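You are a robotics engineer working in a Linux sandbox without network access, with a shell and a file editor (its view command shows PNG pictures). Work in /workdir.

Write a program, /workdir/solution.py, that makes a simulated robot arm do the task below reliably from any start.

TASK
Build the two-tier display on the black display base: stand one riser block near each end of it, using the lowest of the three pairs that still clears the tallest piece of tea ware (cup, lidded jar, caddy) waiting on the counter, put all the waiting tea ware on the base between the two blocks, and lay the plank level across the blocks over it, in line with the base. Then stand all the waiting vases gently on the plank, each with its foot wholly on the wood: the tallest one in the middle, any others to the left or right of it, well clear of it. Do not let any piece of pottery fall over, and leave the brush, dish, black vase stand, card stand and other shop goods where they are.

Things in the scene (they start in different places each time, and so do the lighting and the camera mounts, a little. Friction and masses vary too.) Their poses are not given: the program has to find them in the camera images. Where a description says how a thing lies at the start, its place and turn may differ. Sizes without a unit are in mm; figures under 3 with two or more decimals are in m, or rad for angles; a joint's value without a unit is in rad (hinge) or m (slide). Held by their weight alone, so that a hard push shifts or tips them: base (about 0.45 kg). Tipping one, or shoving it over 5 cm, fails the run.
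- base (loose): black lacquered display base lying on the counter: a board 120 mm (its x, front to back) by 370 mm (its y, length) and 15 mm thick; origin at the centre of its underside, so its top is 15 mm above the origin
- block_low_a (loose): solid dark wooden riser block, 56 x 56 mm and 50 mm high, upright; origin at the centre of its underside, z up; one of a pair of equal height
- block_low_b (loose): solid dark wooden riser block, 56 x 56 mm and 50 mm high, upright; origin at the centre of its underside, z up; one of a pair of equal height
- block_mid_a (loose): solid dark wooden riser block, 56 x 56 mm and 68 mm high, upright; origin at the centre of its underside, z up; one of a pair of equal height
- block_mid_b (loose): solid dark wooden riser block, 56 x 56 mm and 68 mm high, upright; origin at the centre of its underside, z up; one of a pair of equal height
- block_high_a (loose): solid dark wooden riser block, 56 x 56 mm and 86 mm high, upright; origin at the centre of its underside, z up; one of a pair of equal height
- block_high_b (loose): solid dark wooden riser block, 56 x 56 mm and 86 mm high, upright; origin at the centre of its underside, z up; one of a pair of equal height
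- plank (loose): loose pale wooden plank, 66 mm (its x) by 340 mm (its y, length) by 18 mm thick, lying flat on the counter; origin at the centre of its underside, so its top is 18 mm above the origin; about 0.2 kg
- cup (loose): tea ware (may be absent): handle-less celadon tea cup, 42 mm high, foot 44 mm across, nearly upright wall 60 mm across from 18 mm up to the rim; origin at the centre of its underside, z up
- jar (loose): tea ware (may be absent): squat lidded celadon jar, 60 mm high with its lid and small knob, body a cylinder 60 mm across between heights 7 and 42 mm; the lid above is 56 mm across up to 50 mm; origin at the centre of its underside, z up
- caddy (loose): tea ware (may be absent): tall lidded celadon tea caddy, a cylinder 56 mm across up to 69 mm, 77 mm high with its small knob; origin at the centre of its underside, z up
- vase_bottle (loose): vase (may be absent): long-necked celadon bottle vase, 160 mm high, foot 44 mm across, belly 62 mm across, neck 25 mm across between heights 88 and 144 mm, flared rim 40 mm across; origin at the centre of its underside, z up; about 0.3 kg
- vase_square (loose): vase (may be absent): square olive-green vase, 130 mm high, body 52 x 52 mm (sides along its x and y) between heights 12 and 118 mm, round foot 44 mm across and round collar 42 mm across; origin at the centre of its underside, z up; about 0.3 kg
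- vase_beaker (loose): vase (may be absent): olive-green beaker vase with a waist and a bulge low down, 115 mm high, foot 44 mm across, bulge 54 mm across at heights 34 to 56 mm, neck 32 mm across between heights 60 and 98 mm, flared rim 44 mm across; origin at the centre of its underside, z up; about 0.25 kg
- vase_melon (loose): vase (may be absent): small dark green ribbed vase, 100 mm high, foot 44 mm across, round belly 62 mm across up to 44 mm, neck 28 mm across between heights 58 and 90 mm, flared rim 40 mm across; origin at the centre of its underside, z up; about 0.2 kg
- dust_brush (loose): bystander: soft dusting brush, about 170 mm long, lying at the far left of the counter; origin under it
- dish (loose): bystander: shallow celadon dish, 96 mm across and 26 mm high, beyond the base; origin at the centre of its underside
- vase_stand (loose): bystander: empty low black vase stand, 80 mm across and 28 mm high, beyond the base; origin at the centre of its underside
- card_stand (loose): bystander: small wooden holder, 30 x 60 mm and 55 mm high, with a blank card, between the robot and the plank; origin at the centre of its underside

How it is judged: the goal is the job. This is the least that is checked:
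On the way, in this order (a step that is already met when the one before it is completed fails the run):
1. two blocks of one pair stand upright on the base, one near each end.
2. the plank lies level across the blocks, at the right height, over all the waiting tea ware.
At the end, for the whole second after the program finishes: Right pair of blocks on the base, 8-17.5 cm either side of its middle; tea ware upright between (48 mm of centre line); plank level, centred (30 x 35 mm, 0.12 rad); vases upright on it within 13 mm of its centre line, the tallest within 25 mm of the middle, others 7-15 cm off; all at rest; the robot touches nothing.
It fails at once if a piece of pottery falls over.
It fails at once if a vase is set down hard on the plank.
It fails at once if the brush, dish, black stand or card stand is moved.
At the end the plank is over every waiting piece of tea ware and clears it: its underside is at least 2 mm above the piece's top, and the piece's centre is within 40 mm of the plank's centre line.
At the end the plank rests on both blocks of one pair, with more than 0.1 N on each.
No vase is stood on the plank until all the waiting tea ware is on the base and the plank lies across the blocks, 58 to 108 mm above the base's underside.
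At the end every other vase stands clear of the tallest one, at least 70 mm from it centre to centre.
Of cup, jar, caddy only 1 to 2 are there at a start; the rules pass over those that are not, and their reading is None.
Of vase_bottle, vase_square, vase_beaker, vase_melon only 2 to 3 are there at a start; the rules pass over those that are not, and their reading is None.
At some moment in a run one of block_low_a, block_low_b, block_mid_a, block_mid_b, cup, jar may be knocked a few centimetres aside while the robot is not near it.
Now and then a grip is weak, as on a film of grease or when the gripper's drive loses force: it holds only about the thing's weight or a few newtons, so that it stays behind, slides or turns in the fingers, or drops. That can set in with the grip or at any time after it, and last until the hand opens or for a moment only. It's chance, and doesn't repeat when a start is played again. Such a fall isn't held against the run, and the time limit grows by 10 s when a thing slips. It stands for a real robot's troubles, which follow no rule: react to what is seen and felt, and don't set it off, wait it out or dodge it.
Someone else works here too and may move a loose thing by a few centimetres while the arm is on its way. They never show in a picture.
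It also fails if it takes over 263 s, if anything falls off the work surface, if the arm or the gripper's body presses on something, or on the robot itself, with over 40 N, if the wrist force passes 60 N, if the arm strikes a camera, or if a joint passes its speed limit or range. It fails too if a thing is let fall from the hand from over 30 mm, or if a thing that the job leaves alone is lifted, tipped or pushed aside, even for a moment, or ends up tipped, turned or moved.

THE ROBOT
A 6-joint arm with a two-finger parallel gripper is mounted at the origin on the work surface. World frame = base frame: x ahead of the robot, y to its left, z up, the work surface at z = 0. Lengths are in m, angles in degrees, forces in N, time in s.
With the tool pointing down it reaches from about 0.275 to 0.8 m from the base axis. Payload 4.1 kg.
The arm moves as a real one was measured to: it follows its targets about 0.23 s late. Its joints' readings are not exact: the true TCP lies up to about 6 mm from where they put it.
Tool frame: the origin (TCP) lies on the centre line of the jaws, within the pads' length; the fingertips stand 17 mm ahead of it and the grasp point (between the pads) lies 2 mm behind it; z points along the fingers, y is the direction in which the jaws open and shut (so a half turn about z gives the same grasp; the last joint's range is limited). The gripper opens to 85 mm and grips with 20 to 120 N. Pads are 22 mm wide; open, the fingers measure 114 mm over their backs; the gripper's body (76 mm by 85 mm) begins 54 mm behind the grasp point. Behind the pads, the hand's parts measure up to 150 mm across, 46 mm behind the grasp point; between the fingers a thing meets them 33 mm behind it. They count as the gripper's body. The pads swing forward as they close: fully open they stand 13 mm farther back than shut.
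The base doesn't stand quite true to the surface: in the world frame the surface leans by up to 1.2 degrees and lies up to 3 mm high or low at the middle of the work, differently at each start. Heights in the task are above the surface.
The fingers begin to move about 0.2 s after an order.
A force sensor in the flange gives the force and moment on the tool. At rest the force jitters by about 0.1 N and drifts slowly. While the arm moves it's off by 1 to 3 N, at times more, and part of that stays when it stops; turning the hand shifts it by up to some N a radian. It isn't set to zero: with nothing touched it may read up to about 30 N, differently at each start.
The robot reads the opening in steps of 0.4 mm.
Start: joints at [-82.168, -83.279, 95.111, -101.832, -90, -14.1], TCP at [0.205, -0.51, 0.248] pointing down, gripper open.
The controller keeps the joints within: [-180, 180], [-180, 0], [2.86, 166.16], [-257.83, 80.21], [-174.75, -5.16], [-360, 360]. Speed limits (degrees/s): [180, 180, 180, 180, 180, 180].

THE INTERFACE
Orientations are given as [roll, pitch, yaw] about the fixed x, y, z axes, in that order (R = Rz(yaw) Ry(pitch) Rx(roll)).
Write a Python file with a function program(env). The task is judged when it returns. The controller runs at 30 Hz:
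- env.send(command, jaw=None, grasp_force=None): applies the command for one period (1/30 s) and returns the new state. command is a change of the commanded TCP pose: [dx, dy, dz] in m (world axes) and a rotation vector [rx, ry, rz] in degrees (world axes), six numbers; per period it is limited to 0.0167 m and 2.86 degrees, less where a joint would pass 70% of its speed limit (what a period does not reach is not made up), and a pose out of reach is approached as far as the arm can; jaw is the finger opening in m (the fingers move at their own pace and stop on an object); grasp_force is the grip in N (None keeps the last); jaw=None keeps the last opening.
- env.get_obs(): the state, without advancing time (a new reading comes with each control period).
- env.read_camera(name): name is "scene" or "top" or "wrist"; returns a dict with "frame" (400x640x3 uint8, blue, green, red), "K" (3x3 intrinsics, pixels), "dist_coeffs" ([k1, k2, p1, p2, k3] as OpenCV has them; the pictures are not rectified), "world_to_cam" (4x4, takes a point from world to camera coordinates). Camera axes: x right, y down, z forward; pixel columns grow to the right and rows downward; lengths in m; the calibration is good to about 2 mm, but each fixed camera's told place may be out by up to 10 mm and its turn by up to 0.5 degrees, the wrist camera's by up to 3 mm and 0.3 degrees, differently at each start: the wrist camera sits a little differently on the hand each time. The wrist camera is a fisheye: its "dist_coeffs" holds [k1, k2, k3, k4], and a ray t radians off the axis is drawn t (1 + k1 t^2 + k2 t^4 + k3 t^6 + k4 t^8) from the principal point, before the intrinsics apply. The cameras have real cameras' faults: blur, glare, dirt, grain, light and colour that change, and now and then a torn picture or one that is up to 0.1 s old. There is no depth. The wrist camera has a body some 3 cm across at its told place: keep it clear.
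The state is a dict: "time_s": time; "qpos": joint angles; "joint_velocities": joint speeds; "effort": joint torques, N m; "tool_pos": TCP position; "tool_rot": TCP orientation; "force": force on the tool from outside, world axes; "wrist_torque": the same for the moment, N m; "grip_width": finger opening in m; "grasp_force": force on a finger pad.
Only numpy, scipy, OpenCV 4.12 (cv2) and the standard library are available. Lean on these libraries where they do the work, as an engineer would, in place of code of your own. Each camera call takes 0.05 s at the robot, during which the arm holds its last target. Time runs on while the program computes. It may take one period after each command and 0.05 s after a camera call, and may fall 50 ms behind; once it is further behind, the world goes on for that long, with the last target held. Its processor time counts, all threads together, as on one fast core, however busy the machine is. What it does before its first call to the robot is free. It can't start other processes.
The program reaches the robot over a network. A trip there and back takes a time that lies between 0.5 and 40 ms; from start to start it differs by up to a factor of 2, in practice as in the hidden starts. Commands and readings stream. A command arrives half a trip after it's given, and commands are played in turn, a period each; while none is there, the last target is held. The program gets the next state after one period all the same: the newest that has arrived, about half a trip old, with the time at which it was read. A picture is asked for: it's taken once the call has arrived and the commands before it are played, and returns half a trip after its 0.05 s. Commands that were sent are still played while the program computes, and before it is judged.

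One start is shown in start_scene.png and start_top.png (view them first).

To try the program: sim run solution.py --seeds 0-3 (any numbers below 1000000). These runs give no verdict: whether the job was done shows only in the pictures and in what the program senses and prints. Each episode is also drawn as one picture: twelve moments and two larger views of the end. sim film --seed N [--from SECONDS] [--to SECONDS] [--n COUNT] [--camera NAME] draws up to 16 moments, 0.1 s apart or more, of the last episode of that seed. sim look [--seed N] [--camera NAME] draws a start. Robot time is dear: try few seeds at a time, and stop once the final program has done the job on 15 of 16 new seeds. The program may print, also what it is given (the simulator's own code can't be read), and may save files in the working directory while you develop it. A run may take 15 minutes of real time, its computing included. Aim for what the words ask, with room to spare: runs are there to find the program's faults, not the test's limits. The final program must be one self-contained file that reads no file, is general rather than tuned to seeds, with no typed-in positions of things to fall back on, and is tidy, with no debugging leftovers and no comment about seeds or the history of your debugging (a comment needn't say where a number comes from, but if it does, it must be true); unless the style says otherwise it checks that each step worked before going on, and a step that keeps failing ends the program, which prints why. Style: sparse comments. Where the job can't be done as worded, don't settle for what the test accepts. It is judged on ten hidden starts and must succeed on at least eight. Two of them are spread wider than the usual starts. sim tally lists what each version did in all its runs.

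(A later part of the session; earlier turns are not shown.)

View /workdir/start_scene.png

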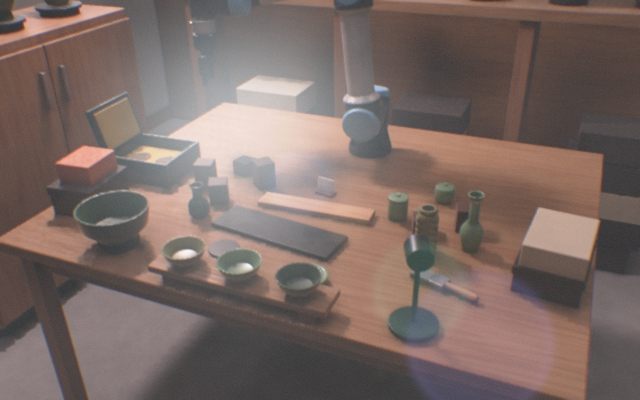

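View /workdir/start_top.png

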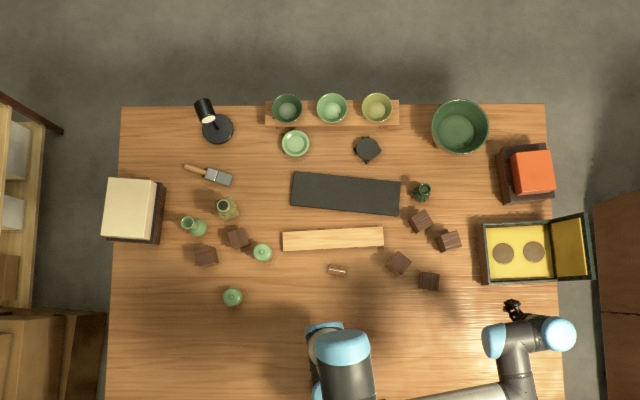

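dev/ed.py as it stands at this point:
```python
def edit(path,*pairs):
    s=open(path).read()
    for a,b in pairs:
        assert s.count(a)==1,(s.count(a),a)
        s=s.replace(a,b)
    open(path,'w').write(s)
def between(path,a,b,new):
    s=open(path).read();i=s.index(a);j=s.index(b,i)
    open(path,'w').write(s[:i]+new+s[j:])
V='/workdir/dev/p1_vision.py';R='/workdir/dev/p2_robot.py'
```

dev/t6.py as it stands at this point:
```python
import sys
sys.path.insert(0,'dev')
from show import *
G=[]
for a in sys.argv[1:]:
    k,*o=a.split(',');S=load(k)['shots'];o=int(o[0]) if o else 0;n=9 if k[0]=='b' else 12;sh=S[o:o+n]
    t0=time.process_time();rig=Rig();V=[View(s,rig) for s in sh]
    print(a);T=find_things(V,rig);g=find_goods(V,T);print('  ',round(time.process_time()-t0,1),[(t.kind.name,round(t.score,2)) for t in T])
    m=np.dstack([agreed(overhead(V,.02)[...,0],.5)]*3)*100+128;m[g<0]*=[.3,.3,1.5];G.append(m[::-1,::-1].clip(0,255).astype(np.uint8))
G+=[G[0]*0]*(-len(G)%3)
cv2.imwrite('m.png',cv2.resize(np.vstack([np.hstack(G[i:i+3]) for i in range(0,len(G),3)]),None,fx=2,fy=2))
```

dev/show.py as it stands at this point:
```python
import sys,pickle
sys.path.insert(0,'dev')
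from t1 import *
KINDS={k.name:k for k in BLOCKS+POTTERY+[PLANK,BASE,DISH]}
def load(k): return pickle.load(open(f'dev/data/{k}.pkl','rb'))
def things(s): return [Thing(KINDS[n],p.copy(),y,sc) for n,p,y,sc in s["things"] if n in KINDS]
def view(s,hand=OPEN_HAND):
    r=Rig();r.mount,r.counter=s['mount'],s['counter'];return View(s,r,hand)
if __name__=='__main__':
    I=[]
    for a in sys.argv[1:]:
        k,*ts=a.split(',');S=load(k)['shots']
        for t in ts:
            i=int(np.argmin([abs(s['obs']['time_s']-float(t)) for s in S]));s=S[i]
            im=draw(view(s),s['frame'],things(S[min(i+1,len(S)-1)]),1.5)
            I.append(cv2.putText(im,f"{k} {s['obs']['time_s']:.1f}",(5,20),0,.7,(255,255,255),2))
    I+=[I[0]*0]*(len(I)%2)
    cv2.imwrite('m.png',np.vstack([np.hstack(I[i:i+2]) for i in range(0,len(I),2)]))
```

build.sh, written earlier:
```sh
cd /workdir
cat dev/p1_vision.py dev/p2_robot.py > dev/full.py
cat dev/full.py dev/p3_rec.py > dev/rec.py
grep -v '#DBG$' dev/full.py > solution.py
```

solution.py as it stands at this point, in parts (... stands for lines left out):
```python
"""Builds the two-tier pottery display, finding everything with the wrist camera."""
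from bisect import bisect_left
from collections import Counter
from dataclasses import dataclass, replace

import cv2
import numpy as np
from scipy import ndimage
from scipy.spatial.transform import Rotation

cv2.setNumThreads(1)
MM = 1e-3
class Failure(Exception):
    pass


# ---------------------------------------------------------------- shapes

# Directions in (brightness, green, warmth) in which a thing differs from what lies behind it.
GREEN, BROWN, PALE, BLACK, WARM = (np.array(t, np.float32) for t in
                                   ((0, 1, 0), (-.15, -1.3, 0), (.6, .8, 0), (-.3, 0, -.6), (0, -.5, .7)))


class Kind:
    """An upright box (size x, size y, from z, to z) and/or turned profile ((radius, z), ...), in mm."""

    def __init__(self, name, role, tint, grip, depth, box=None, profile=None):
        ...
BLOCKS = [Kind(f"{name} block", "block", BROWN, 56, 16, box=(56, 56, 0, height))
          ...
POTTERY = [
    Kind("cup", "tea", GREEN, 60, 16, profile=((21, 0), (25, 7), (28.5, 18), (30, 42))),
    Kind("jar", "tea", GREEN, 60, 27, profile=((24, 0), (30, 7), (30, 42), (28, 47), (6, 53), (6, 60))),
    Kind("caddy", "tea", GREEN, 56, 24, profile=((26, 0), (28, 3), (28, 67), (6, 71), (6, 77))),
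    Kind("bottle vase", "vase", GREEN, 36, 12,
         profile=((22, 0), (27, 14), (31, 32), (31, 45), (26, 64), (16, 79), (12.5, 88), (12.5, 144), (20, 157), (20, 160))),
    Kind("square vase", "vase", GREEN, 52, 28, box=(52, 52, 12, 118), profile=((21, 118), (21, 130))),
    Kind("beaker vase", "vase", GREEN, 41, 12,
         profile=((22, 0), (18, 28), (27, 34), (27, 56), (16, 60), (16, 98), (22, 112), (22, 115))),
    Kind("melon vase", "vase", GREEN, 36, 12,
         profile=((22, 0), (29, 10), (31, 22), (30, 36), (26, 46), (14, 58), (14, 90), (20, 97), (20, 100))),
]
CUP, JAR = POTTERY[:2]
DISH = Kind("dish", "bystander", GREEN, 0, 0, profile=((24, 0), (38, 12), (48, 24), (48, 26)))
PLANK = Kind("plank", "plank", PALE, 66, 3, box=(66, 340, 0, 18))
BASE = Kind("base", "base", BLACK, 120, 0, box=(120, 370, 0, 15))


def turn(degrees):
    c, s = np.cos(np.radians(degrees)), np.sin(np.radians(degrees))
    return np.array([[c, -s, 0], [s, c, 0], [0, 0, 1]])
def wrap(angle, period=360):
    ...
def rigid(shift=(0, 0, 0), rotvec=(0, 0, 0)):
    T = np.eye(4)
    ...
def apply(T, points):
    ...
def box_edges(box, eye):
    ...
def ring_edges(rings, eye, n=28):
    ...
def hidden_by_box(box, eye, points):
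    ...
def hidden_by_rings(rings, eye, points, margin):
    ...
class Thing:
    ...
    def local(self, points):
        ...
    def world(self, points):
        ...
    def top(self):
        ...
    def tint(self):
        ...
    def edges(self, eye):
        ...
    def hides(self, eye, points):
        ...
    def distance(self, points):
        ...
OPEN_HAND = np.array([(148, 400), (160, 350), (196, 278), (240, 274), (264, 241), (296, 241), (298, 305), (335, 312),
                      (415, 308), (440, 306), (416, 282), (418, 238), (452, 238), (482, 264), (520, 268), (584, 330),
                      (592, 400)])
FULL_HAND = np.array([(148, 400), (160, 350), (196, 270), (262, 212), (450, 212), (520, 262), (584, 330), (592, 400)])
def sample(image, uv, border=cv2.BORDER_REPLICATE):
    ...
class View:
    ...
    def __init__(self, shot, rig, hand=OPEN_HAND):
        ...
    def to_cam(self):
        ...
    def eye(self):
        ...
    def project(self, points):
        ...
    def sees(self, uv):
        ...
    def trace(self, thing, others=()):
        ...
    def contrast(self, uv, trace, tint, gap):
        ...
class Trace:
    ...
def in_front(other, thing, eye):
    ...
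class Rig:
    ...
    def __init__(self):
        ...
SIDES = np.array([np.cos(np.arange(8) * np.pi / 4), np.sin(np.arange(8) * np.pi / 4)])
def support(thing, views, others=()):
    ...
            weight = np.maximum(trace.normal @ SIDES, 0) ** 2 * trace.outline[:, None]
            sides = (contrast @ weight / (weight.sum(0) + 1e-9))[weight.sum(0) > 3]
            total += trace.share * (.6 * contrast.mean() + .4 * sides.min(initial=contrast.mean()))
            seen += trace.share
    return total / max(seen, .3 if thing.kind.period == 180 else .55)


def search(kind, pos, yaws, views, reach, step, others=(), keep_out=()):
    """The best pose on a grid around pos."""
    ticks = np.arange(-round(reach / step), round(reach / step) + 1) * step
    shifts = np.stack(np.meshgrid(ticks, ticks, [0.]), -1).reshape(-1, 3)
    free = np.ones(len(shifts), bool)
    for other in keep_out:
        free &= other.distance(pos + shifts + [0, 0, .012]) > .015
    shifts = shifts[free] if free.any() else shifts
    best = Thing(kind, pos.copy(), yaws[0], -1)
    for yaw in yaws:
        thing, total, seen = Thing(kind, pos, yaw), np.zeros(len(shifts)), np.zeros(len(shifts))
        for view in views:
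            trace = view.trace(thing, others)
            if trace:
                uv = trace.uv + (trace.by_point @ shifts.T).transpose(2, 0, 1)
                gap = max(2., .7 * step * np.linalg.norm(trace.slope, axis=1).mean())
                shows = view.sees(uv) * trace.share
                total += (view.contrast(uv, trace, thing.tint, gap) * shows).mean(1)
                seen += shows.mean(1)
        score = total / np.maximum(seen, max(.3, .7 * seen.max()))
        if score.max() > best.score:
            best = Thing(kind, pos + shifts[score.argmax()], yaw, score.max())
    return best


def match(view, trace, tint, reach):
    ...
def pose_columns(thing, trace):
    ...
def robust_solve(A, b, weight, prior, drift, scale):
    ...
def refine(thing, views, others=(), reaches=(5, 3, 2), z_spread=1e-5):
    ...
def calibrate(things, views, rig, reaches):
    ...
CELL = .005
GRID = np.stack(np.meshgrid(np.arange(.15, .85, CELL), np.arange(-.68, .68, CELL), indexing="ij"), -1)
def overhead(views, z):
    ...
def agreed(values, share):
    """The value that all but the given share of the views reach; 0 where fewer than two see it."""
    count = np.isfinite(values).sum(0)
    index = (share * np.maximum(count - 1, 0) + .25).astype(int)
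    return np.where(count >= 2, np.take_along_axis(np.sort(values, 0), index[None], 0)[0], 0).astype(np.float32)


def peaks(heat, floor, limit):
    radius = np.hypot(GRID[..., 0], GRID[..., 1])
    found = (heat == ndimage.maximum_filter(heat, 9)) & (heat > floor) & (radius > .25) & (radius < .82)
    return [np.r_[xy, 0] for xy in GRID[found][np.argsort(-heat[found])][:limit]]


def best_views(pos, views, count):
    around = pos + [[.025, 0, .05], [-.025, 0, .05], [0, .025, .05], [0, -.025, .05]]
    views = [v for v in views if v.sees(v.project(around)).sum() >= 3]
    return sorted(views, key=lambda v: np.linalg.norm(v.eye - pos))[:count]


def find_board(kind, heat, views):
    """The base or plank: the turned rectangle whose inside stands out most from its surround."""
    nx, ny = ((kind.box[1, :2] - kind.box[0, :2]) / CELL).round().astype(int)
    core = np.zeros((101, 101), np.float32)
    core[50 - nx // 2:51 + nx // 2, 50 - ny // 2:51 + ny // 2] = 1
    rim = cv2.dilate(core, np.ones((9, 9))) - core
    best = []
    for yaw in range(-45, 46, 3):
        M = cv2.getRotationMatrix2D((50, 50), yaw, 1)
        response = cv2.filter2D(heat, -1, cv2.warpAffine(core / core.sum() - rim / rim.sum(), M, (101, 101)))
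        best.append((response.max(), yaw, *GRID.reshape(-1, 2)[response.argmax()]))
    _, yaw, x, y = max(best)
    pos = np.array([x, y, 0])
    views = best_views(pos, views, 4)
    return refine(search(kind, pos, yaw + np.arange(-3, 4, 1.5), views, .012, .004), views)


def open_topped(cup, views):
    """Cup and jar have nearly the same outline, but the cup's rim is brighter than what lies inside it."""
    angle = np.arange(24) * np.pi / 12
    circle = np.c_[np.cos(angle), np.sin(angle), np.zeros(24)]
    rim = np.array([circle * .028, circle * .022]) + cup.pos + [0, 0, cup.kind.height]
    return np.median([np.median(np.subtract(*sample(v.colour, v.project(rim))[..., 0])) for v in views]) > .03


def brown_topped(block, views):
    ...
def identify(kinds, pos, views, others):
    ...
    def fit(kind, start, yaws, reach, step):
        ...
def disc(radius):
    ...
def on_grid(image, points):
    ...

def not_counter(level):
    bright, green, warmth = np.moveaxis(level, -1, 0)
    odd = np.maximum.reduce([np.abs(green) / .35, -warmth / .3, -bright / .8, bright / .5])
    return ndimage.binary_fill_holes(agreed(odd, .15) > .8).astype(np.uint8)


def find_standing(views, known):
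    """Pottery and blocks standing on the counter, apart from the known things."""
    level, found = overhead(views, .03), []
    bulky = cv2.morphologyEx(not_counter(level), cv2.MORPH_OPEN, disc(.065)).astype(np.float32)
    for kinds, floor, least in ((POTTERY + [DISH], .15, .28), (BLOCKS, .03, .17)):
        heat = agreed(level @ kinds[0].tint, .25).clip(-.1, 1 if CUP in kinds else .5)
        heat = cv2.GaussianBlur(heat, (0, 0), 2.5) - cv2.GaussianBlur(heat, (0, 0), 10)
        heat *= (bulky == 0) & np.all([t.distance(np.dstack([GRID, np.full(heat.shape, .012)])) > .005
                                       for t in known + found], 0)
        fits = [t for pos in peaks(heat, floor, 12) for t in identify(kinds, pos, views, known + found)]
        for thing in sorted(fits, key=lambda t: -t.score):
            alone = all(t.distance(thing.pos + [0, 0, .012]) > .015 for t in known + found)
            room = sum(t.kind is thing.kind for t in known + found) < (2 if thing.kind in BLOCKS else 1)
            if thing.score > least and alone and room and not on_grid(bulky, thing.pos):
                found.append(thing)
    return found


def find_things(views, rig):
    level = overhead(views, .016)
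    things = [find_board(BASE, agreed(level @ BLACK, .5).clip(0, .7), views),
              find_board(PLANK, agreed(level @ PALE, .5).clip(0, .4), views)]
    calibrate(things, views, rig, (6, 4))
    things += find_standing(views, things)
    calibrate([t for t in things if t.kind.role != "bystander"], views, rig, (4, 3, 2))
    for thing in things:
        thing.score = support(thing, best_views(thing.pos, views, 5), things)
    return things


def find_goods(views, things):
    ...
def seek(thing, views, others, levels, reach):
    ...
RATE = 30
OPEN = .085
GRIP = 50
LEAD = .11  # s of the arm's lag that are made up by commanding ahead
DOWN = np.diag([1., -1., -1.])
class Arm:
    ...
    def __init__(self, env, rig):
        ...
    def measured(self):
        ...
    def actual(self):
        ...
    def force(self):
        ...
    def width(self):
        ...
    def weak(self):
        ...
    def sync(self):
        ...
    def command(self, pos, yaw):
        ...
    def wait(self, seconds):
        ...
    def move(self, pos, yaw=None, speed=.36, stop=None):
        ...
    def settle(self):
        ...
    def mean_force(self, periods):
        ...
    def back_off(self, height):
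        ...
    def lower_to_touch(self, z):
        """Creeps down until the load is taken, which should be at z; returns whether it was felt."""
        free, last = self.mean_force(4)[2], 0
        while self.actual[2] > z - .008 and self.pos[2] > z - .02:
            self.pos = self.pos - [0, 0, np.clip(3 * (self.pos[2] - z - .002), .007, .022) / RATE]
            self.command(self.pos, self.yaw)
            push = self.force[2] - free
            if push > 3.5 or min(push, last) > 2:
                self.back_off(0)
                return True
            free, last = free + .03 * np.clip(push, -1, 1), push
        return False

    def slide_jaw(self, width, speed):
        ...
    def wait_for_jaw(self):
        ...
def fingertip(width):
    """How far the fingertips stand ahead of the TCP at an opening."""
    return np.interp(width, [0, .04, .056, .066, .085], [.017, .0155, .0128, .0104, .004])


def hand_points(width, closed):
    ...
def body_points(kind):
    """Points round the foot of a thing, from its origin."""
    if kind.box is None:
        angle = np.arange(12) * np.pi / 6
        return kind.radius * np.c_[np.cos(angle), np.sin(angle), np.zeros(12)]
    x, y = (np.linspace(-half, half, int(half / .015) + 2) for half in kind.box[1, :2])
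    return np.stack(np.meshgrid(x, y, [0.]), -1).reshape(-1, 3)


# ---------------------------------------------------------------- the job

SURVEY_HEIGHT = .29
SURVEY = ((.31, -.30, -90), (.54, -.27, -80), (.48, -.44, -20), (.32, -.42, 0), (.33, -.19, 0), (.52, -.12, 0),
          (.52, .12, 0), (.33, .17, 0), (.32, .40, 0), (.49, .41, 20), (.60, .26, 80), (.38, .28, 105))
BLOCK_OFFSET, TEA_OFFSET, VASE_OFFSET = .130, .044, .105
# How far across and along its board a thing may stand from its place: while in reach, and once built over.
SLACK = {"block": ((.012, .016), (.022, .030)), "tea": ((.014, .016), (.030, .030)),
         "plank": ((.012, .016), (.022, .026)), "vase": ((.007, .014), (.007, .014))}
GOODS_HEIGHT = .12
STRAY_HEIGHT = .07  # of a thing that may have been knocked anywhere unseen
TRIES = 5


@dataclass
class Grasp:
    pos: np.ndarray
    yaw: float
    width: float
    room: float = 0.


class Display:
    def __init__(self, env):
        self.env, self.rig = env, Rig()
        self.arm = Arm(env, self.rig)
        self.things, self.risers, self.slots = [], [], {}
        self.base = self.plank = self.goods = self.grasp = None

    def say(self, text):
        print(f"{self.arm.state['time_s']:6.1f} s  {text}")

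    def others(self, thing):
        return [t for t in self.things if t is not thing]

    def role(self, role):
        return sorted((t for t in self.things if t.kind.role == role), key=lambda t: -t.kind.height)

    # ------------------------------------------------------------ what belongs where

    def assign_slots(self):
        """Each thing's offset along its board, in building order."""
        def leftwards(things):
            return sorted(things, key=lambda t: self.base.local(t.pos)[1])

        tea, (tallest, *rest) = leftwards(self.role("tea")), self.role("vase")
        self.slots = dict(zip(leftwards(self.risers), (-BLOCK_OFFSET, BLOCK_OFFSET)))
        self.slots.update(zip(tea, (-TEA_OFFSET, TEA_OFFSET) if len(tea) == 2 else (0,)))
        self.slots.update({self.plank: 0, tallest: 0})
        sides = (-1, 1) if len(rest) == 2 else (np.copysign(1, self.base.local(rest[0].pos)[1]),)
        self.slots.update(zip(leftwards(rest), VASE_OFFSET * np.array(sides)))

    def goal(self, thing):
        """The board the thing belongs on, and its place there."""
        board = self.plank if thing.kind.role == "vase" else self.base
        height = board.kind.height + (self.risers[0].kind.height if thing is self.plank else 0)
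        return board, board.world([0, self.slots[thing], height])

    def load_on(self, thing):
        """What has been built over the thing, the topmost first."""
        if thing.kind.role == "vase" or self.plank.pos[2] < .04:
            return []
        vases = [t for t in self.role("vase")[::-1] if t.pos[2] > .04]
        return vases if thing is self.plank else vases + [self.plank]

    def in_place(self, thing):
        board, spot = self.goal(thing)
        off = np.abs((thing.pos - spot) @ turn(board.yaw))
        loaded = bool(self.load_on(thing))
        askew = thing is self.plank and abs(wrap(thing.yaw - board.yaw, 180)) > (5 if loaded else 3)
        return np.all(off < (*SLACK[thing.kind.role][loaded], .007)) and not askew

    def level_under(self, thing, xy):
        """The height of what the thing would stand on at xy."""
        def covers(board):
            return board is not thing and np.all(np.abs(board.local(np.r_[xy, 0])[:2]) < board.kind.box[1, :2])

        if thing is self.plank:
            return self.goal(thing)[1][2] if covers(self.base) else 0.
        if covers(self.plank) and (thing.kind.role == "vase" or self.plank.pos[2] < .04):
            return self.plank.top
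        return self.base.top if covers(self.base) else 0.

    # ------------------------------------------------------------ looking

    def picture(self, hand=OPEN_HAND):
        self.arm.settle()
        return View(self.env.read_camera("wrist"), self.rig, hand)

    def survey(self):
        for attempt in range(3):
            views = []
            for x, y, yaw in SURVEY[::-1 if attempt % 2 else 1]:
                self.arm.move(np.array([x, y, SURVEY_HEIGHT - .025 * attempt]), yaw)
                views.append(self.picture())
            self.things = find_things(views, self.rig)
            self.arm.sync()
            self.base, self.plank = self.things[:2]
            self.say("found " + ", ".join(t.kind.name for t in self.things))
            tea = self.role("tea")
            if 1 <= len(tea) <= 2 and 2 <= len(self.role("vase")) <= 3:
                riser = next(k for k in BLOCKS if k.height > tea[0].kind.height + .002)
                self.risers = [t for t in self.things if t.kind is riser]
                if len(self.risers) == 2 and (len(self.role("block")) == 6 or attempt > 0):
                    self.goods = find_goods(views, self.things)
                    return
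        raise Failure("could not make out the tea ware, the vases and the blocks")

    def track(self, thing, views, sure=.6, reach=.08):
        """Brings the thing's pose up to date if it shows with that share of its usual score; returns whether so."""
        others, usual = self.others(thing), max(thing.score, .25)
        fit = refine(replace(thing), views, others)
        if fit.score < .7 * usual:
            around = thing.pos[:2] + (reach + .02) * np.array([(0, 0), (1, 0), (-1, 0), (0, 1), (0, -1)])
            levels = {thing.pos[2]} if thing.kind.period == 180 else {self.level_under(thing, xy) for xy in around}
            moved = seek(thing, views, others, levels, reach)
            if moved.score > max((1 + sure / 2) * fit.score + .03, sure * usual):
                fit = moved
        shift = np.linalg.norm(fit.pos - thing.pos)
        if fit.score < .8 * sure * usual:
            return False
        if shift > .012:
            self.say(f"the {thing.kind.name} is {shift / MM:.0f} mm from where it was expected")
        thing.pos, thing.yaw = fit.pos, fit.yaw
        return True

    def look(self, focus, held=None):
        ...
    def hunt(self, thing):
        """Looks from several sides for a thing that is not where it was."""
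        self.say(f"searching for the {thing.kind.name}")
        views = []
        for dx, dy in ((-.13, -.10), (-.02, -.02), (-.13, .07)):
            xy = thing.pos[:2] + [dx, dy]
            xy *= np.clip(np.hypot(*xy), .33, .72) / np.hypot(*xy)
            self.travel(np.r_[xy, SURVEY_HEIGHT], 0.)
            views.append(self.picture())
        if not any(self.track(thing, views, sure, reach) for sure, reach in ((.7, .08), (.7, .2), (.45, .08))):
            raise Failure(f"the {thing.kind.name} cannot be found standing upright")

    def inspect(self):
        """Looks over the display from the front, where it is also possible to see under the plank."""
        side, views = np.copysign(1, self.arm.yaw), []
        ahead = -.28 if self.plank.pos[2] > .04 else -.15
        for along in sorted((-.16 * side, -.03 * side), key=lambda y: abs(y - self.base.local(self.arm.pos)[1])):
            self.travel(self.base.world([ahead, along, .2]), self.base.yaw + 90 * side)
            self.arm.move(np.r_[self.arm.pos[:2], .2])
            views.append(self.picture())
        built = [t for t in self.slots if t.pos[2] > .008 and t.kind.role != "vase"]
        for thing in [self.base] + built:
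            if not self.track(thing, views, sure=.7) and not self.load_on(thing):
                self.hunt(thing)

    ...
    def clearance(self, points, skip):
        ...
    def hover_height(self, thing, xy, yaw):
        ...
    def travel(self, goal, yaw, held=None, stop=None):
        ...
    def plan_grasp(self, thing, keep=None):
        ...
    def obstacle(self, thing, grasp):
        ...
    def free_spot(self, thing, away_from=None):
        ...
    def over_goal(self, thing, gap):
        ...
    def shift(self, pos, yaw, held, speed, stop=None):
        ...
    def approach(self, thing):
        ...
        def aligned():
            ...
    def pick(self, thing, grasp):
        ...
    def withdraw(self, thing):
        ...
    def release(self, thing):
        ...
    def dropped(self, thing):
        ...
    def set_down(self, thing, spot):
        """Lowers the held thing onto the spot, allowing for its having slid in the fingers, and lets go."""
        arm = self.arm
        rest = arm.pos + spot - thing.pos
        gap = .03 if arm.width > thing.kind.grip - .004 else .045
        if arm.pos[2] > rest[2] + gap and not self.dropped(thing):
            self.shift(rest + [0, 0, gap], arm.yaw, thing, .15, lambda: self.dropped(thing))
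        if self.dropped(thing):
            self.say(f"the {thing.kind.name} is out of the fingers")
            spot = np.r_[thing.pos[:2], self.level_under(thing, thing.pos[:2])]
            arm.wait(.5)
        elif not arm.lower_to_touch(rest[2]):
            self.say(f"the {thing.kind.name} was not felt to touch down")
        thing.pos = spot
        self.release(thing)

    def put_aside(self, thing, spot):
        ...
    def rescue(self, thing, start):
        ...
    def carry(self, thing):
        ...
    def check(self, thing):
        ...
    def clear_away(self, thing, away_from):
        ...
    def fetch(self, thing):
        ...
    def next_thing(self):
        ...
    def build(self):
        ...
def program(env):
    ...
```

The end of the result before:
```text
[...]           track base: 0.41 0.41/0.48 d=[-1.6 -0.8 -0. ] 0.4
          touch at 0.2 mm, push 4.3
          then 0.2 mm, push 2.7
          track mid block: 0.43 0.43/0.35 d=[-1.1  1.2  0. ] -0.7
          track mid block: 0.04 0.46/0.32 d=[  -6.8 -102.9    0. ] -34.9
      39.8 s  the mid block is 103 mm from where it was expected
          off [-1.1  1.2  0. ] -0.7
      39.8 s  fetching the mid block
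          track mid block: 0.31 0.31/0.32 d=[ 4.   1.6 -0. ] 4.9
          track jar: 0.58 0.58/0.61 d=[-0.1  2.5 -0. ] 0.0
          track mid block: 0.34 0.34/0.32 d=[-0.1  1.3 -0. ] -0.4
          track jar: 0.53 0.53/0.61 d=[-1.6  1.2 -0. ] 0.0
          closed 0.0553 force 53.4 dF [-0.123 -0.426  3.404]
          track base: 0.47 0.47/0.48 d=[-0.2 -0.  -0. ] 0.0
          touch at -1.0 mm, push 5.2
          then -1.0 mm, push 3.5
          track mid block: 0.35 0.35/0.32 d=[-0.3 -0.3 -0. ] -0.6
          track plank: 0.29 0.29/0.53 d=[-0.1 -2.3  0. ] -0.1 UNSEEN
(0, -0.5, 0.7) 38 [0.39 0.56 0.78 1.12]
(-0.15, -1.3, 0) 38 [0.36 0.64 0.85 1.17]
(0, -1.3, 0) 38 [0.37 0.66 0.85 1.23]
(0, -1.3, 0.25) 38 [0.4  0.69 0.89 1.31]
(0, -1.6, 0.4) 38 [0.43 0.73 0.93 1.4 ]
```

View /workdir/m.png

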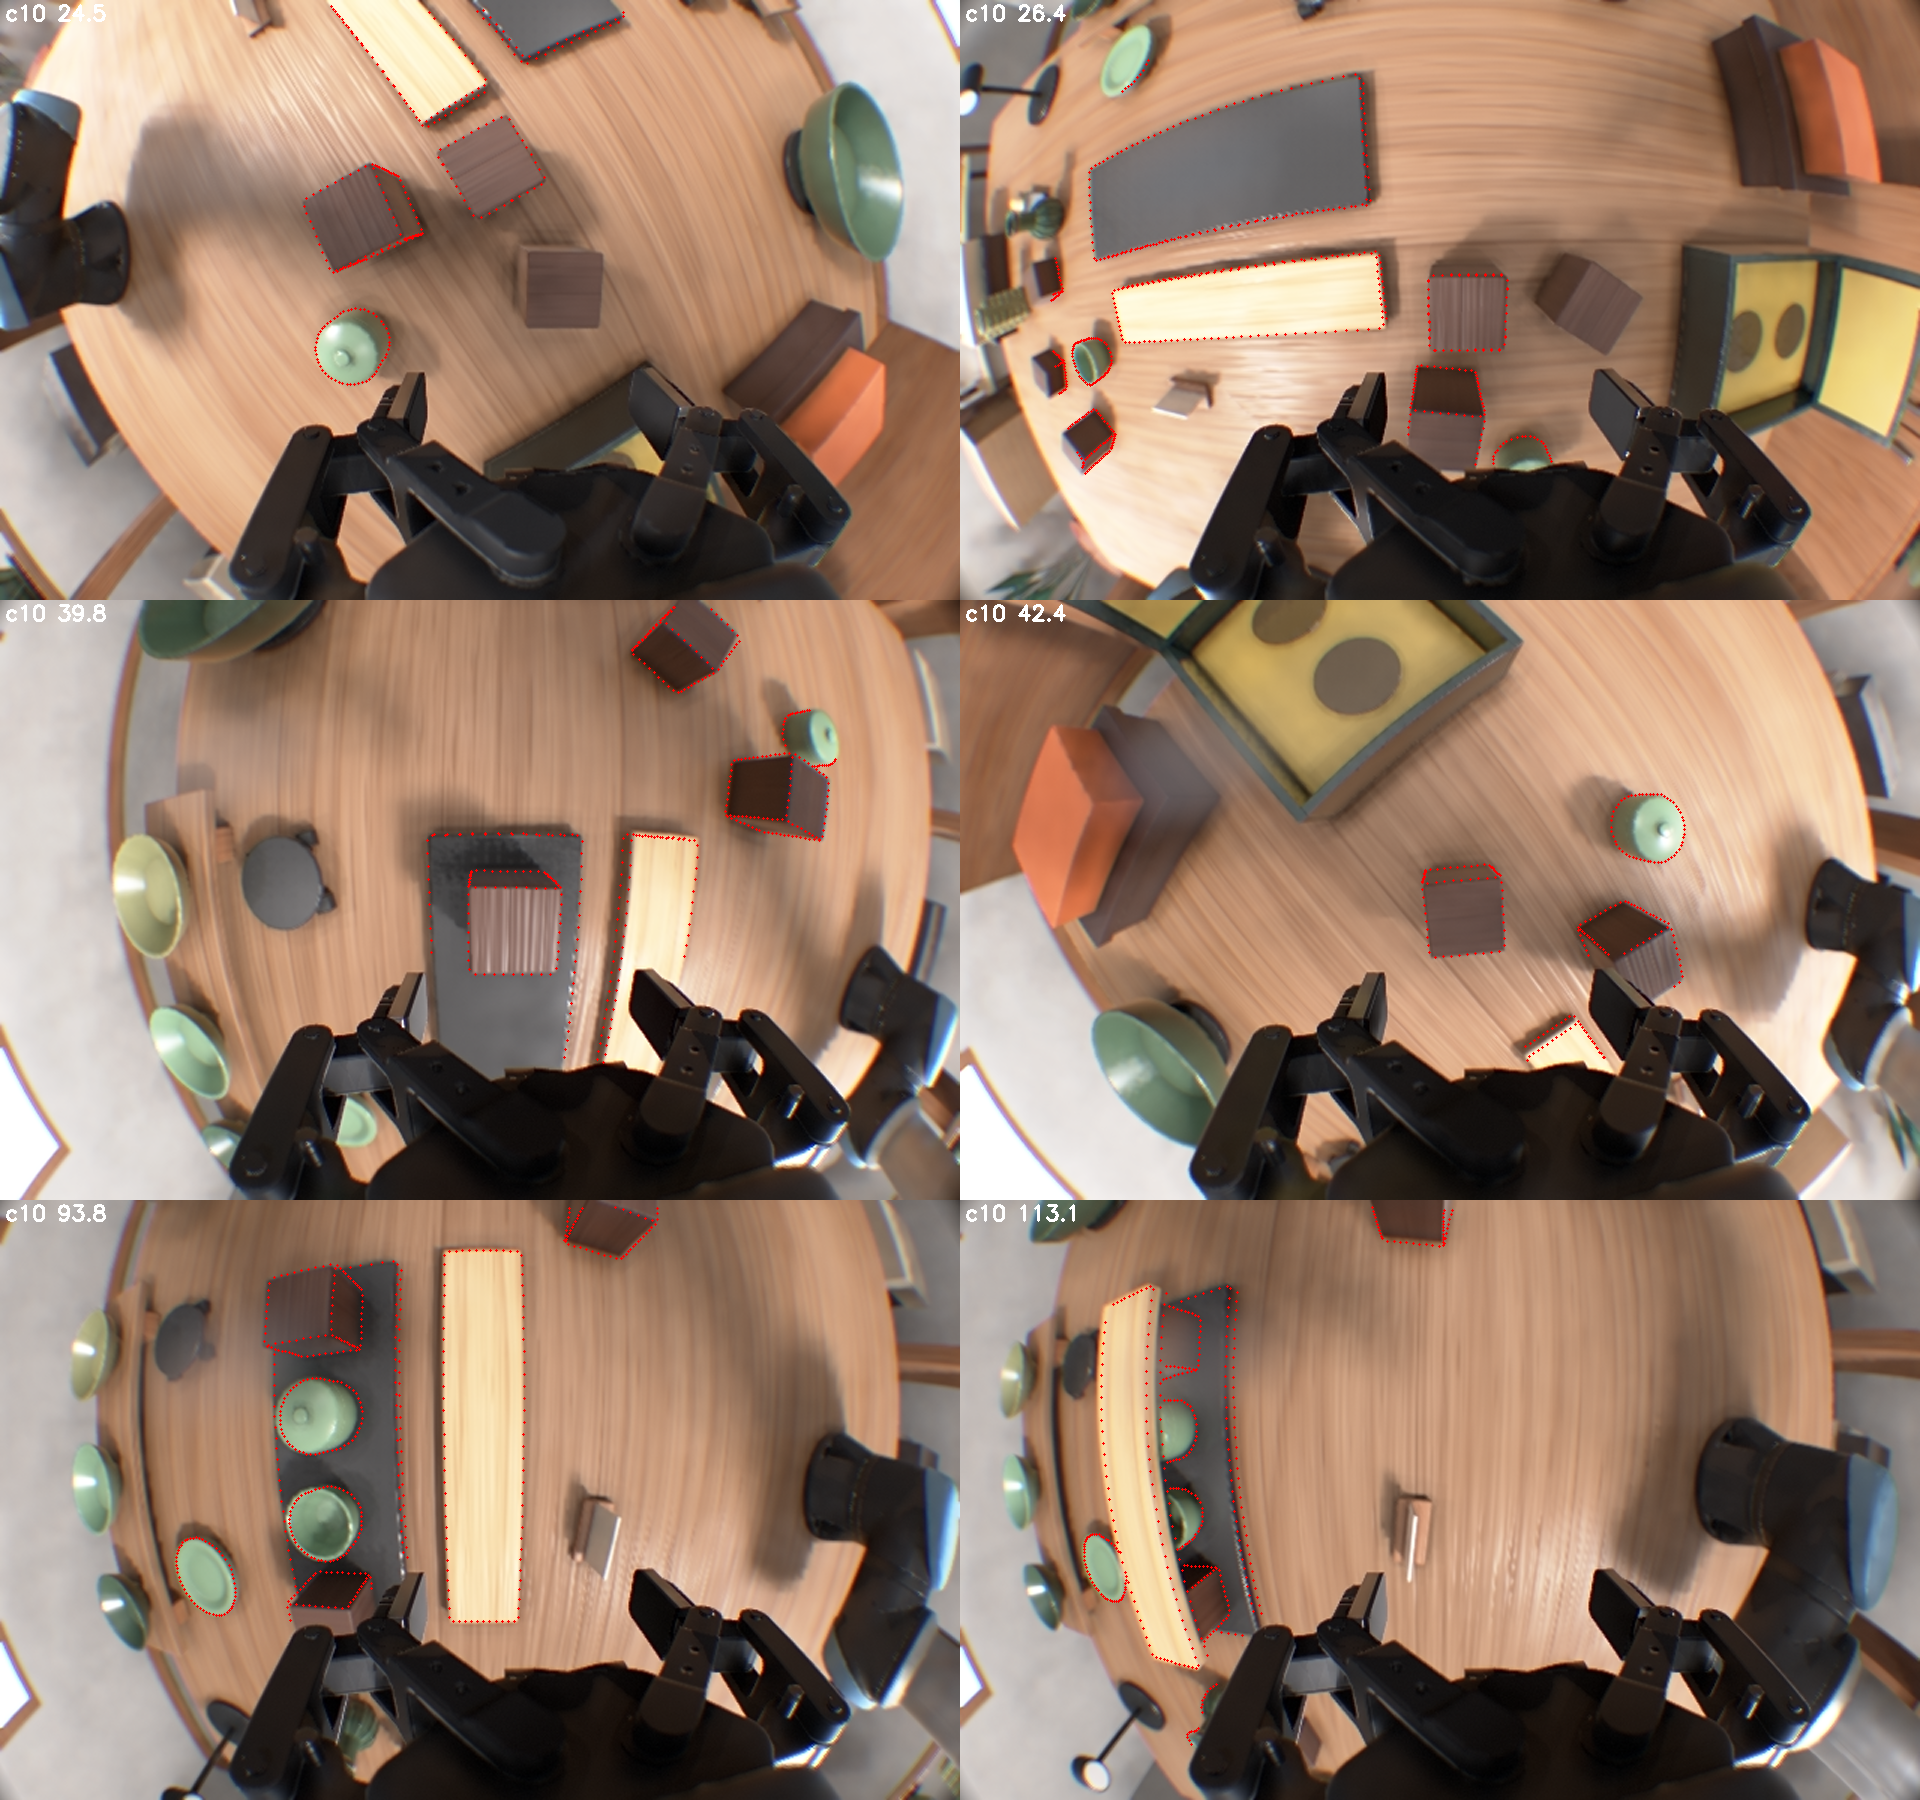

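```bash
cd /workdir/dev; python3 - <<'E'
from ed import *
edit(V,("(0, -.5, .7)","(0, -1.6, .4)"),
("others=(), keep_out=()):\n    \"\"\"The best pose on a grid around pos.\"\"\"","others=(), allowed=None):\n    \"\"\"The best pose on a grid around pos.\"\"\""),
('''    free = np.ones(len(shifts), bool)
    for other in keep_out:
        free &= other.distance(pos + shifts + [0, 0, .012]) > .015
    shifts = shifts[free] if free.any() else shifts
    best = Thing(kind, pos.copy(), yaws[0], -1)
    for yaw in yaws:
''','''    if allowed:
        shifts = shifts[allowed(pos + shifts)]
    best = Thing(kind, pos.copy(), yaws[0], -1)
    for yaw in yaws if len(shifts) else ():
'''))
between(V,"def find_board(","def open_topped(",'''def find_board(kind, heat, views):
    """The base or plank: of the turned rectangles that stand out from their surround, the one whose edges fit best."""
    nx, ny = ((kind.box[1, :2] - kind.box[0, :2]) / CELL).round().astype(int)
    core = np.zeros((101, 101), np.float32)
    core[50 - nx // 2:51 + nx // 2, 50 - ny // 2:51 + ny // 2] = 1
    rim = cv2.dilate(core, np.ones((9, 9))) - core
    kernel, yaws = core / core.sum() - rim / rim.sum(), np.arange(-45, 46, 3)
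    response = np.array([cv2.filter2D(heat, -1, cv2.warpAffine(kernel, cv2.getRotationMatrix2D((50, 50), int(yaw), 1),
                                                               kernel.shape), borderType=cv2.BORDER_CONSTANT)
                         for yaw in yaws])
    fits = []
    for pos in peaks(response.max(0), 0, 3):
        yaw, near = yaws[response[(slice(None), *cell(pos))].argmax()], best_views(pos, views, 4)
        fits.append(refine(search(kind, pos, yaw + np.arange(-3, 4, 1.5), near, .016, .004), near))
    return max(fits, key=lambda t: t.score)


''')
edit(V,("def peaks(heat","def cell(pos):\n    return tuple(((pos[:2] - GRID[0, 0]) / CELL).round().astype(int))\n\n\ndef peaks(heat"))
between(V,"def find_standing(","def find_things(",'''def sightings(level, tint, known):
    """Places where something of that tint may stand, apart from the known things."""
    clip, floor = (1, .15) if tint is GREEN else (.5, .03)
    heat = agreed(level @ tint, .25).clip(-.1, clip)
    heat = cv2.GaussianBlur(heat, (0, 0), 2.5) - cv2.GaussianBlur(heat, (0, 0), 10)
    return peaks(heat * vacant(np.dstack([GRID, np.zeros(heat.shape)]), known, .005), floor, 14)


def vacant(places, things, margin=.015):
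    return np.all([t.distance(places + [0, 0, .02]) > margin for t in things], 0)


def find_standing(views, known):
    """Pottery and blocks on the counter."""
    level, things = overhead(views, .03), list(known)
    bulky = cv2.morphologyEx(not_counter(level), cv2.MORPH_OPEN, disc(.065))
    for kinds, least in ((POTTERY + [DISH], .29), (BLOCKS, .17)):
        fits = [t for pos in sightings(level, kinds[0].tint, things) if not bulky[cell(pos)]
                for t in identify(kinds, pos, views, things)]
        print("      fits", " | ".join(f"{t.kind.name[:6]} {t.pos[0]:.2f},{t.pos[1]:.2f} {t.score:.2f}" for t in fits))  #DBG
        for thing in sorted(fits, key=lambda t: -t.score):
            missing = sum(t.kind is thing.kind for t in things) < (2 if thing.kind in BLOCKS else 1)
            if thing.score > least and missing and vacant(thing.pos, things):
                things.append(thing)
    return things


''')
edit(V,("things += find_standing(views, things)","things = find_standing(views, things)"),
("[t for t in things if t.kind.role != \"bystander\"]","[t for t in things if t.kind is not DISH]"))
s=open(V).read();s=s[:s.index("def seek(")]+'''def seek(thing, centres, views, others, allowed):
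    """The best fit of the thing within 20 mm of one of the centres, at a place that is allowed."""
    kind = thing.kind
    yaws = thing.yaw + {90: np.arange(-45, 45, 9.), 180: np.arange(-15, 16, 3.), None: np.zeros(1)}[kind.period]
    fits = sorted((search(kind, pos, yaws, views, .02, .005, others, allowed) for pos in centres), key=lambda t: -t.score)
    fits = [refine(t, views, others, (8, 5, 3, 2)) for t in fits[:5] if t.score > 0]
    return max((t for t in fits if allowed(t.pos, .004)), key=lambda t: t.score, default=None)
'''
open(V,'w').write(s)
between(R,"    def level_under(","    # ------------------------------------------------------------ looking",'''    def level_under(self, thing, places, margin=0.):
        """The height of what the thing would stand on at each place, taking the boards that much larger."""
        def on(board):
            return np.all(np.abs(board.local(places)[..., :2]) < board.kind.box[1, :2] + margin, -1)

        if thing is self.plank:
            return on(self.base) * self.goal(thing)[1][2]
        carries = thing.kind.role == "vase" or self.plank.pos[2] < .04
        return np.maximum(on(self.base) * self.base.top, on(self.plank) * carries * self.plank.top)

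    def can_stand(self, thing, places, slack=0.):
        if thing.kind.period == 180:
            return np.ones(places.shape[:-1], bool)
        borne = np.any([np.abs(self.level_under(thing, places, margin) - places[..., 2]) < .002
                        for margin in (-slack, .015 + slack)], 0)
        return borne & vacant(places, self.others(thing), .015 - slack)

''')
between(R,"    def track(","    def look(",'''    def track(self, thing, views, sure=.6, also=()):
        """Brings the thing's pose up to date if it shows with about that share of its usual score; returns whether so."""
        others, usual = self.others(thing), max(thing.score, .25)
        fit = refine(replace(thing), views, others)
        first = fit.score  #DBG
        if fit.score < .7 * usual:
            board = thing.kind.period == 180
            ticks = np.arange(-1, 2) * .04 if board else np.arange(-2, 3) * .04
            levels = [thing.pos[2]] if board else {0., self.base.top, self.plank.top}
            places = [thing.pos[:2] + (dx, dy) for dx in ticks for dy in ticks] + [pos[:2] for pos in also]
            moved = seek(thing, [np.r_[xy, z] for xy in places for z in levels], views, others,
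                         partial(self.can_stand, thing))
            if moved and moved.score > max((1 + sure / 2) * fit.score + .03, sure * usual):
                fit = moved
        shift = np.linalg.norm(fit.pos - thing.pos)
        print(f"      track {thing.kind.name}: {first:.2f} {fit.score:.2f}/{thing.score:.2f} d={((fit.pos - thing.pos) * 1000).round(1)} {fit.yaw - thing.yaw:.1f}" + ("" if fit.score >= .8 * sure * usual else f" UNSEEN {sure}"))  #DBG
        if fit.score < .8 * sure * usual:
            return False
        if shift > .012:
            self.say(f"the {thing.kind.name} is {shift / MM:.0f} mm from where it was expected")
        thing.pos, thing.yaw = fit.pos, fit.yaw
        return True

''')
edit(R,('''        if not any(self.track(thing, views, sure, reach) for sure, reach in ((.7, .08), (.7, .2), (.45, .08))):
''','''        also = sightings(overhead(views, .03), thing.kind.tint, self.others(thing))[:6]
        if not self.track(thing, views, .5, also):
'''),
('''        built = [t for t in self.slots if t.pos[2] > .008 and t.kind.role != "vase"]
        for thing in [self.base] + built:
            if not self.track(thing, views, sure=.7) and not self.load_on(thing):
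''','''        self.track(self.base, views)
        for thing in [t for t in self.slots if t.pos[2] > .008 and t.kind.role != "vase"]:
            if not self.track(thing, views) and not self.load_on(thing):
'''),
("self.level_under(thing, thing.pos[:2])","self.level_under(thing, thing.pos)"),
("[.017, .0155, .0128, .0104, .004]","[.020, .0185, .0158, .0134, .007]"),
("self.actual[2] > z - .008 and self.pos[2] > z - .02","self.actual[2] > z - .012 and self.pos[2] > z - .025"),
('"""How far the fingertips stand ahead of the TCP at an opening."""','"""How far the fingertips reach ahead of the TCP at an opening, with a little to spare."""'),
("            if 1 <= len(tea) <= 2 and","            if min(self.base.score, self.plank.score) > .27 and 1 <= len(tea) <= 2 and"),
("could not make out the tea ware, the vases and the blocks","could not make out all the parts of the display"),
)
edit(V,('"plank", "plank", PALE, 66, 3,','"plank", "plank", PALE, 66, 0,'),("from dataclasses import dataclass, replace\n","from dataclasses import dataclass, replace\nfrom functools import partial\n"))
E
sh build.sh; cd ..; OMP_NUM_THREADS=1 python3 dev/t6.py c5 c7 c8 c10 c11 b2 | cut -c1-700
cat > dev/t8.py <<'E'
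# replay the tracker on recorded pictures, with real poses and with the belief displaced
import sys,io,contextlib
sys.path.insert(0,'dev')
from show import *
rng=np.random.default_rng(0)
class A: state={'time_s':0}
st={};tt=[]
for k in sys.argv[1:]:
    S=load(k)['shots']
    for s,n in list(zip(S[12:],S[13:])):
        if s['obs']['grip_width']<.07: continue
        v=view(s)
        d=Display.__new__(Display);d.arm=A;d.things=things(s);d.base,d.plank=d.things[:2]
        for i,t in enumerate(d.things):
            tr=v.trace(t,d.things)
            if t.kind is DISH or not tr or tr.share<.75 or np.linalg.norm(t.pos[:2]-s['obs']['tool_pos'][:2])>.17: continue
            sure=.6 if np.linalg.norm(t.pos[:2]-s['obs']['tool_pos'][:2])<.015 else .8
            p,y=t.pos.copy(),t.yaw
            with contextlib.redirect_stdout(io.StringIO()): ok=d.track(t,[v],sure)
            if np.linalg.norm(t.pos-p)>.01 or not ok: print(k,round(s['obs']['time_s'],1),t.kind.name,sure,ok,(t.pos-p).round(3))
            if sure==.6 and ok:
                q=t.pos.copy();a=rng.uniform(0,6.3);r=rng.uniform(.012,.03 if t.kind.period==180 or t.kind.role=='vase' else .07)
                t.pos=q+r*np.array([np.cos(a),np.sin(a),0]);t.yaw+=rng.uniform(-10,10);t0=time.process_time()
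                with contextlib.redirect_stdout(io.StringIO()): ok=d.track(t,[v],sure)
                tt.append(time.process_time()-t0)
                e=np.linalg.norm(t.pos-q);key='ok' if ok and e<.003 else 'unseen' if not ok else 'WRONG'
                st[key]=st.get(key,0)+1
                if key!='ok': print('   displaced',key,k,round(s['obs']['time_s'],1),t.kind.name,round(r,3),(t.pos-q).round(3))
            t.pos,t.yaw=p,y
print(st,np.mean(tt),max(tt))
E
OMP_NUM_THREADS=1 python3 dev/t8.py c5 c8 c10 c11 c7
```

```text
c5
      fits bottle 0.64,-0.29 0.63 | caddy 0.56,0.40 0.64 | dish 0.81,0.09 0.74 | melon  0.50,0.49 0.52 | jar 0.37,0.43 0.65 | square 0.64,0.29 0.56
      fits low bl 0.28,0.32 0.27 | mid bl 0.28,0.32 0.29 | high b 0.28,0.32 0.45 | low bl 0.53,0.26 0.21 | mid bl 0.53,0.26 0.23 | high b 0.53,0.26 0.46 | low bl 0.45,-0.42 0.34 | mid bl 0.45,-0.42 0.25 | high b 0.45,-0.42 0.18 | low bl 0.42,0.23 0.27 | mid bl 0.42,0.23 0.42 | high b 0.42,0.23 0.28 | low bl 0.33,-0.33 0.38 | mid bl 0.33,-0.33 0.24 | high b 0.33,-0.33 0.20 | low bl 0.49,-0.31 0.22 | mid bl 0.49,-0.31 0.40 | high b 0.49,-0.31 0.22 | high b 0.57,0.00 0.12
   4.2 [('base', 0.51), ('plank', 0.55), ('dish', 0.75), ('jar', 0.65), ('caddy', 0.66), ('bottle vase', 0.66), ('square vase', 0.59), ('melon vase', 0.53), ('high block', 0.47), ('high block', 0.46), ('mid block', 0.42), ('mid block', 0.41), ('low block', 0.38), ('low block', 0.34)]
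c7
      fits cup 0.41,-0.40 0.69 | jar 0.48,-0.32 0.59 | dish 0.77,0.16 0.68 | melon  0.58,0.29 0.47 | beaker 0.59,-0.36 0.55 | square 0.44,0.48 0.53
      fits low bl 0.39,0.22 0.22 | mid bl 0.39,0.22 0.28 | high b 0.39,0.23 0.47 | low bl 0.30,-0.32 0.22 | mid bl 0.30,-0.32 0.27 | high b 0.31,-0.32 0.38 | low bl 0.30,0.32 0.43 | mid bl 0.30,0.32 0.27 | high b 0.30,0.32 0.23 | low bl 0.46,0.37 0.20 | mid bl 0.46,0.37 0.36 | high b 0.46,0.37 0.22 | low bl 0.38,-0.25 0.23 | mid bl 0.38,-0.25 0.41 | high b 0.38,-0.25 0.25 | low bl 0.58,0.40 0.47 | mid bl 0.58,0.40 0.24 | high b 0.58,0.40 0.20 | low bl 0.50,0.60 0.15 | mid bl 0.54,-0.01 0.10 | mid bl 0.53,0.05 0.11 | high b 0.54,0.15 0.11 | low bl 0.54,-0.08 0.10 | low bl 0.47,-0.38 0.11
   3.9 [('base', 0.47), ('plank', 0.53), ('cup', 0.7), ('dish', 0.7), ('jar', 0.6), ('beaker vase', 0.57), ('square vase', 0.52), ('melon vase', 0.48), ('high block', 0.44), ('low block', 0.47), ('low block', 0.44), ('mid block', 0.41), ('high block', 0.38), ('mid block', 0.36)]
c8
      fits bottle 0.61,0.29 0.58 | dish 0.79,0.12 0.71 | cup 0.35,-0.43 0.61 | square 0.44,0.52 0.52 | jar 0.35,-0.69 0.20
      fits low bl 0.49,-0.30 0.27 | mid bl 0.49,-0.30 0.50 | high b 0.49,-0.30 0.29 | low bl 0.43,0.37 0.20 | mid bl 0.43,0.37 0.25 | high b 0.43,0.37 0.46 | low bl 0.53,0.36 0.24 | mid bl 0.53,0.36 0.43 | high b 0.53,0.36 0.23 | low bl 0.41,0.26 0.41 | mid bl 0.41,0.26 0.23 | high b 0.41,0.26 0.19 | low bl 0.51,0.58 0.12 | mid bl 0.51,0.57 0.14 | high b 0.49,0.56 0.11 | low bl 0.38,-0.32 0.20 | mid bl 0.38,-0.33 0.24 | high b 0.38,-0.33 0.41 | low bl 0.37,-0.23 0.40 | mid bl 0.37,-0.23 0.24 | high b 0.37,-0.23 0.19 | mid bl 0.54,-0.02 0.10 | low bl 0.34,-0.04 0.10 | low bl 0.48,0.62 0.14
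   3.7 [('base', 0.47), ('plank', 0.5), ('dish', 0.71), ('cup', 0.61), ('bottle vase', 0.6), ('square vase', 0.53), ('mid block', 0.5), ('high block', 0.47), ('mid block', 0.43), ('low block', 0.41), ('high block', 0.43), ('low block', 0.45)]
c10
      fits cup 0.42,0.23 0.66 | melon  0.63,0.31 0.53 | jar 0.29,-0.32 0.61 | dish 0.79,0.12 0.72 | square 0.51,0.49 0.53
      fits low bl 0.54,0.35 0.43 | mid bl 0.54,0.35 0.28 | high b 0.54,0.35 0.21 | low bl 0.29,0.32 0.23 | mid bl 0.28,0.32 0.28 | high b 0.29,0.32 0.49 | low bl 0.43,-0.35 0.22 | mid bl 0.43,-0.35 0.34 | high b 0.42,-0.35 0.20 | low bl 0.37,-0.24 0.18 | mid bl 0.37,-0.24 0.22 | high b 0.37,-0.24 0.41 | low bl 0.39,0.42 0.43 | mid bl 0.39,0.42 0.26 | high b 0.39,0.42 0.21 | low bl 0.47,-0.26 0.20 | mid bl 0.47,-0.26 0.32 | high b 0.47,-0.26 0.17 | high b 0.52,-0.01 0.09 | low bl 0.53,-0.50 0.09 | high b 0.52,0.11 0.10
   3.9 [('base', 0.48), ('plank', 0.53), ('dish', 0.72), ('cup', 0.67), ('jar', 0.61), ('square vase', 0.54), ('melon vase', 0.53), ('high block', 0.5), ('low block', 0.42), ('low block', 0.43), ('high block', 0.41), ('mid block', 0.35), ('mid block', 0.32)]
c11
      fits caddy 0.42,0.41 0.58 | dish 0.82,0.10 0.69 | beaker 0.48,0.48 0.56 | square 0.57,-0.38 0.49 | beaker 0.37,-0.68 0.23
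      fits low bl 0.50,-0.28 0.24 | mid bl 0.50,-0.28 0.38 | high b 0.50,-0.29 0.20 | low bl 0.51,0.36 0.20 | mid bl 0.51,0.36 0.34 | high b 0.51,0.36 0.18 | low bl 0.40,0.25 0.37 | mid bl 0.41,0.25 0.20 | high b 0.41,0.25 0.17 | low bl 0.54,0.23 0.22 | mid bl 0.54,0.22 0.23 | high b 0.54,0.23 0.44 | low bl 0.29,0.32 0.36 | mid bl 0.29,0.32 0.20 | high b 0.29,0.32 0.18 | low bl 0.36,-0.25 0.19 | mid bl 0.36,-0.25 0.23 | high b 0.36,-0.25 0.35 | low bl 0.49,0.62 0.17 | low bl 0.70,0.34 0.16 | high b 0.60,-0.15 0.11 | mid bl 0.58,-0.02 0.12 | mid bl 0.58,-0.01 0.12 | high b 0.58,0.09 0.12
   3.9 [('base', 0.5), ('plank', 0.51), ('dish', 0.7), ('caddy', 0.57), ('beaker vase', 0.57), ('square vase', 0.49), ('high block', 0.44), ('mid block', 0.38), ('low block', 0.37), ('low block', 0.4), ('high block', 0.36), ('mid block', 0.34)]
b2
      fits bottle 0.55,-0.37 0.59 | cup 0.47,0.37 0.49 | jar 0.36,-0.64 0.19 | dish 0.79,0.16 0.64 | dish 0.79,0.16 0.64 | caddy 0.47,-0.59 0.21 | melon  0.53,0.29 0.33
      fits low bl 0.38,0.41 0.28 | mid bl 0.38,0.41 0.29 | low bl 0.43,-0.40 0.11 | mid bl 0.43,-0.40 0.15 | high b 0.43,-0.40 0.24 | low bl 0.42,-0.25 0.17 | mid bl 0.42,-0.25 0.23 | high b 0.42,-0.24 0.29 | low bl 0.48,-0.32 0.18 | mid bl 0.48,-0.32 0.21 | high b 0.48,-0.32 0.17 | low bl 0.31,-0.34 0.30 | low bl 0.38,0.20 0.27 | mid bl 0.41,-0.47 0.09 | low bl 0.38,0.20 0.29 | high b 0.46,0.56 0.10 | mid bl 0.55,-0.01 0.09 | low bl 0.48,0.62 0.10 | high b 0.14,-0.35 0.06 | mid bl 0.12,-0.68 0.10
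   3.4 [('base', 0.39), ('plank', 0.44), ('dish', 0.66), ('bottle vase', 0.59), ('cup', 0.55), ('melon vase', 0.35), ('low block', 0.36), ('mid block', 0.33), ('low block', 0.28), ('high block', 0.3), ('high block', 0.27), ('mid block', 0.22)]
c8 24.2 low block 0.6 True [0.009 0.012 0.   ]
c8 25.5 mid block 0.8 True [0.006 0.073 0.   ]
c8 42.4 high block 0.8 False [0. 0. 0.]
   displaced WRONG c8 42.4 low block 0.019 [ 0.003 -0.002 -0.   ]
   displaced WRONG c8 120.5 plank 0.016 [ 0.005 -0.     0.   ]
c10 24.5 mid block 0.6 True [ 0.044 -0.008  0.   ]
   displaced WRONG c10 130.9 square vase 0.014 [-0.005  0.003 -0.   ]
   displaced WRONG c10 147.1 melon vase 0.024 [-0.001  0.007 -0.   ]
c11 39.9 mid block 0.8 True [0.053 0.014 0.   ]
c7 90.7 mid block 0.8 True [-0.048 -0.024 -0.   ]
c7 93.4 mid block 0.8 False [0. 0. 0.]
c7 94.6 mid block 0.8 True [-0.049 -0.024 -0.   ]
c7 99.9 mid block 0.6 True [-0.007  0.004  0.015]
c7 101.6 mid block 0.6 True [ 0.    -0.001  0.015]
   displaced WRONG c7 120.7 mid block 0.022 [ 0.002 -0.002  0.015]
c7 121.7 mid block 0.6 True [ 0.002 -0.002  0.015]
c7 136.3 mid block 0.6 True [-0.011 -0.005  0.015]
c7 147.0 mid block 0.6 True [-0.01   0.006  0.015]
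c7 157.6 mid block 0.6 True [-0.01   0.006  0.015]
c7 168.2 mid block 0.6 True [-0.01   0.006  0.015]
{'ok': 117, 'WRONG': 5} 0.1695160871393442 0.5445822199999997
```

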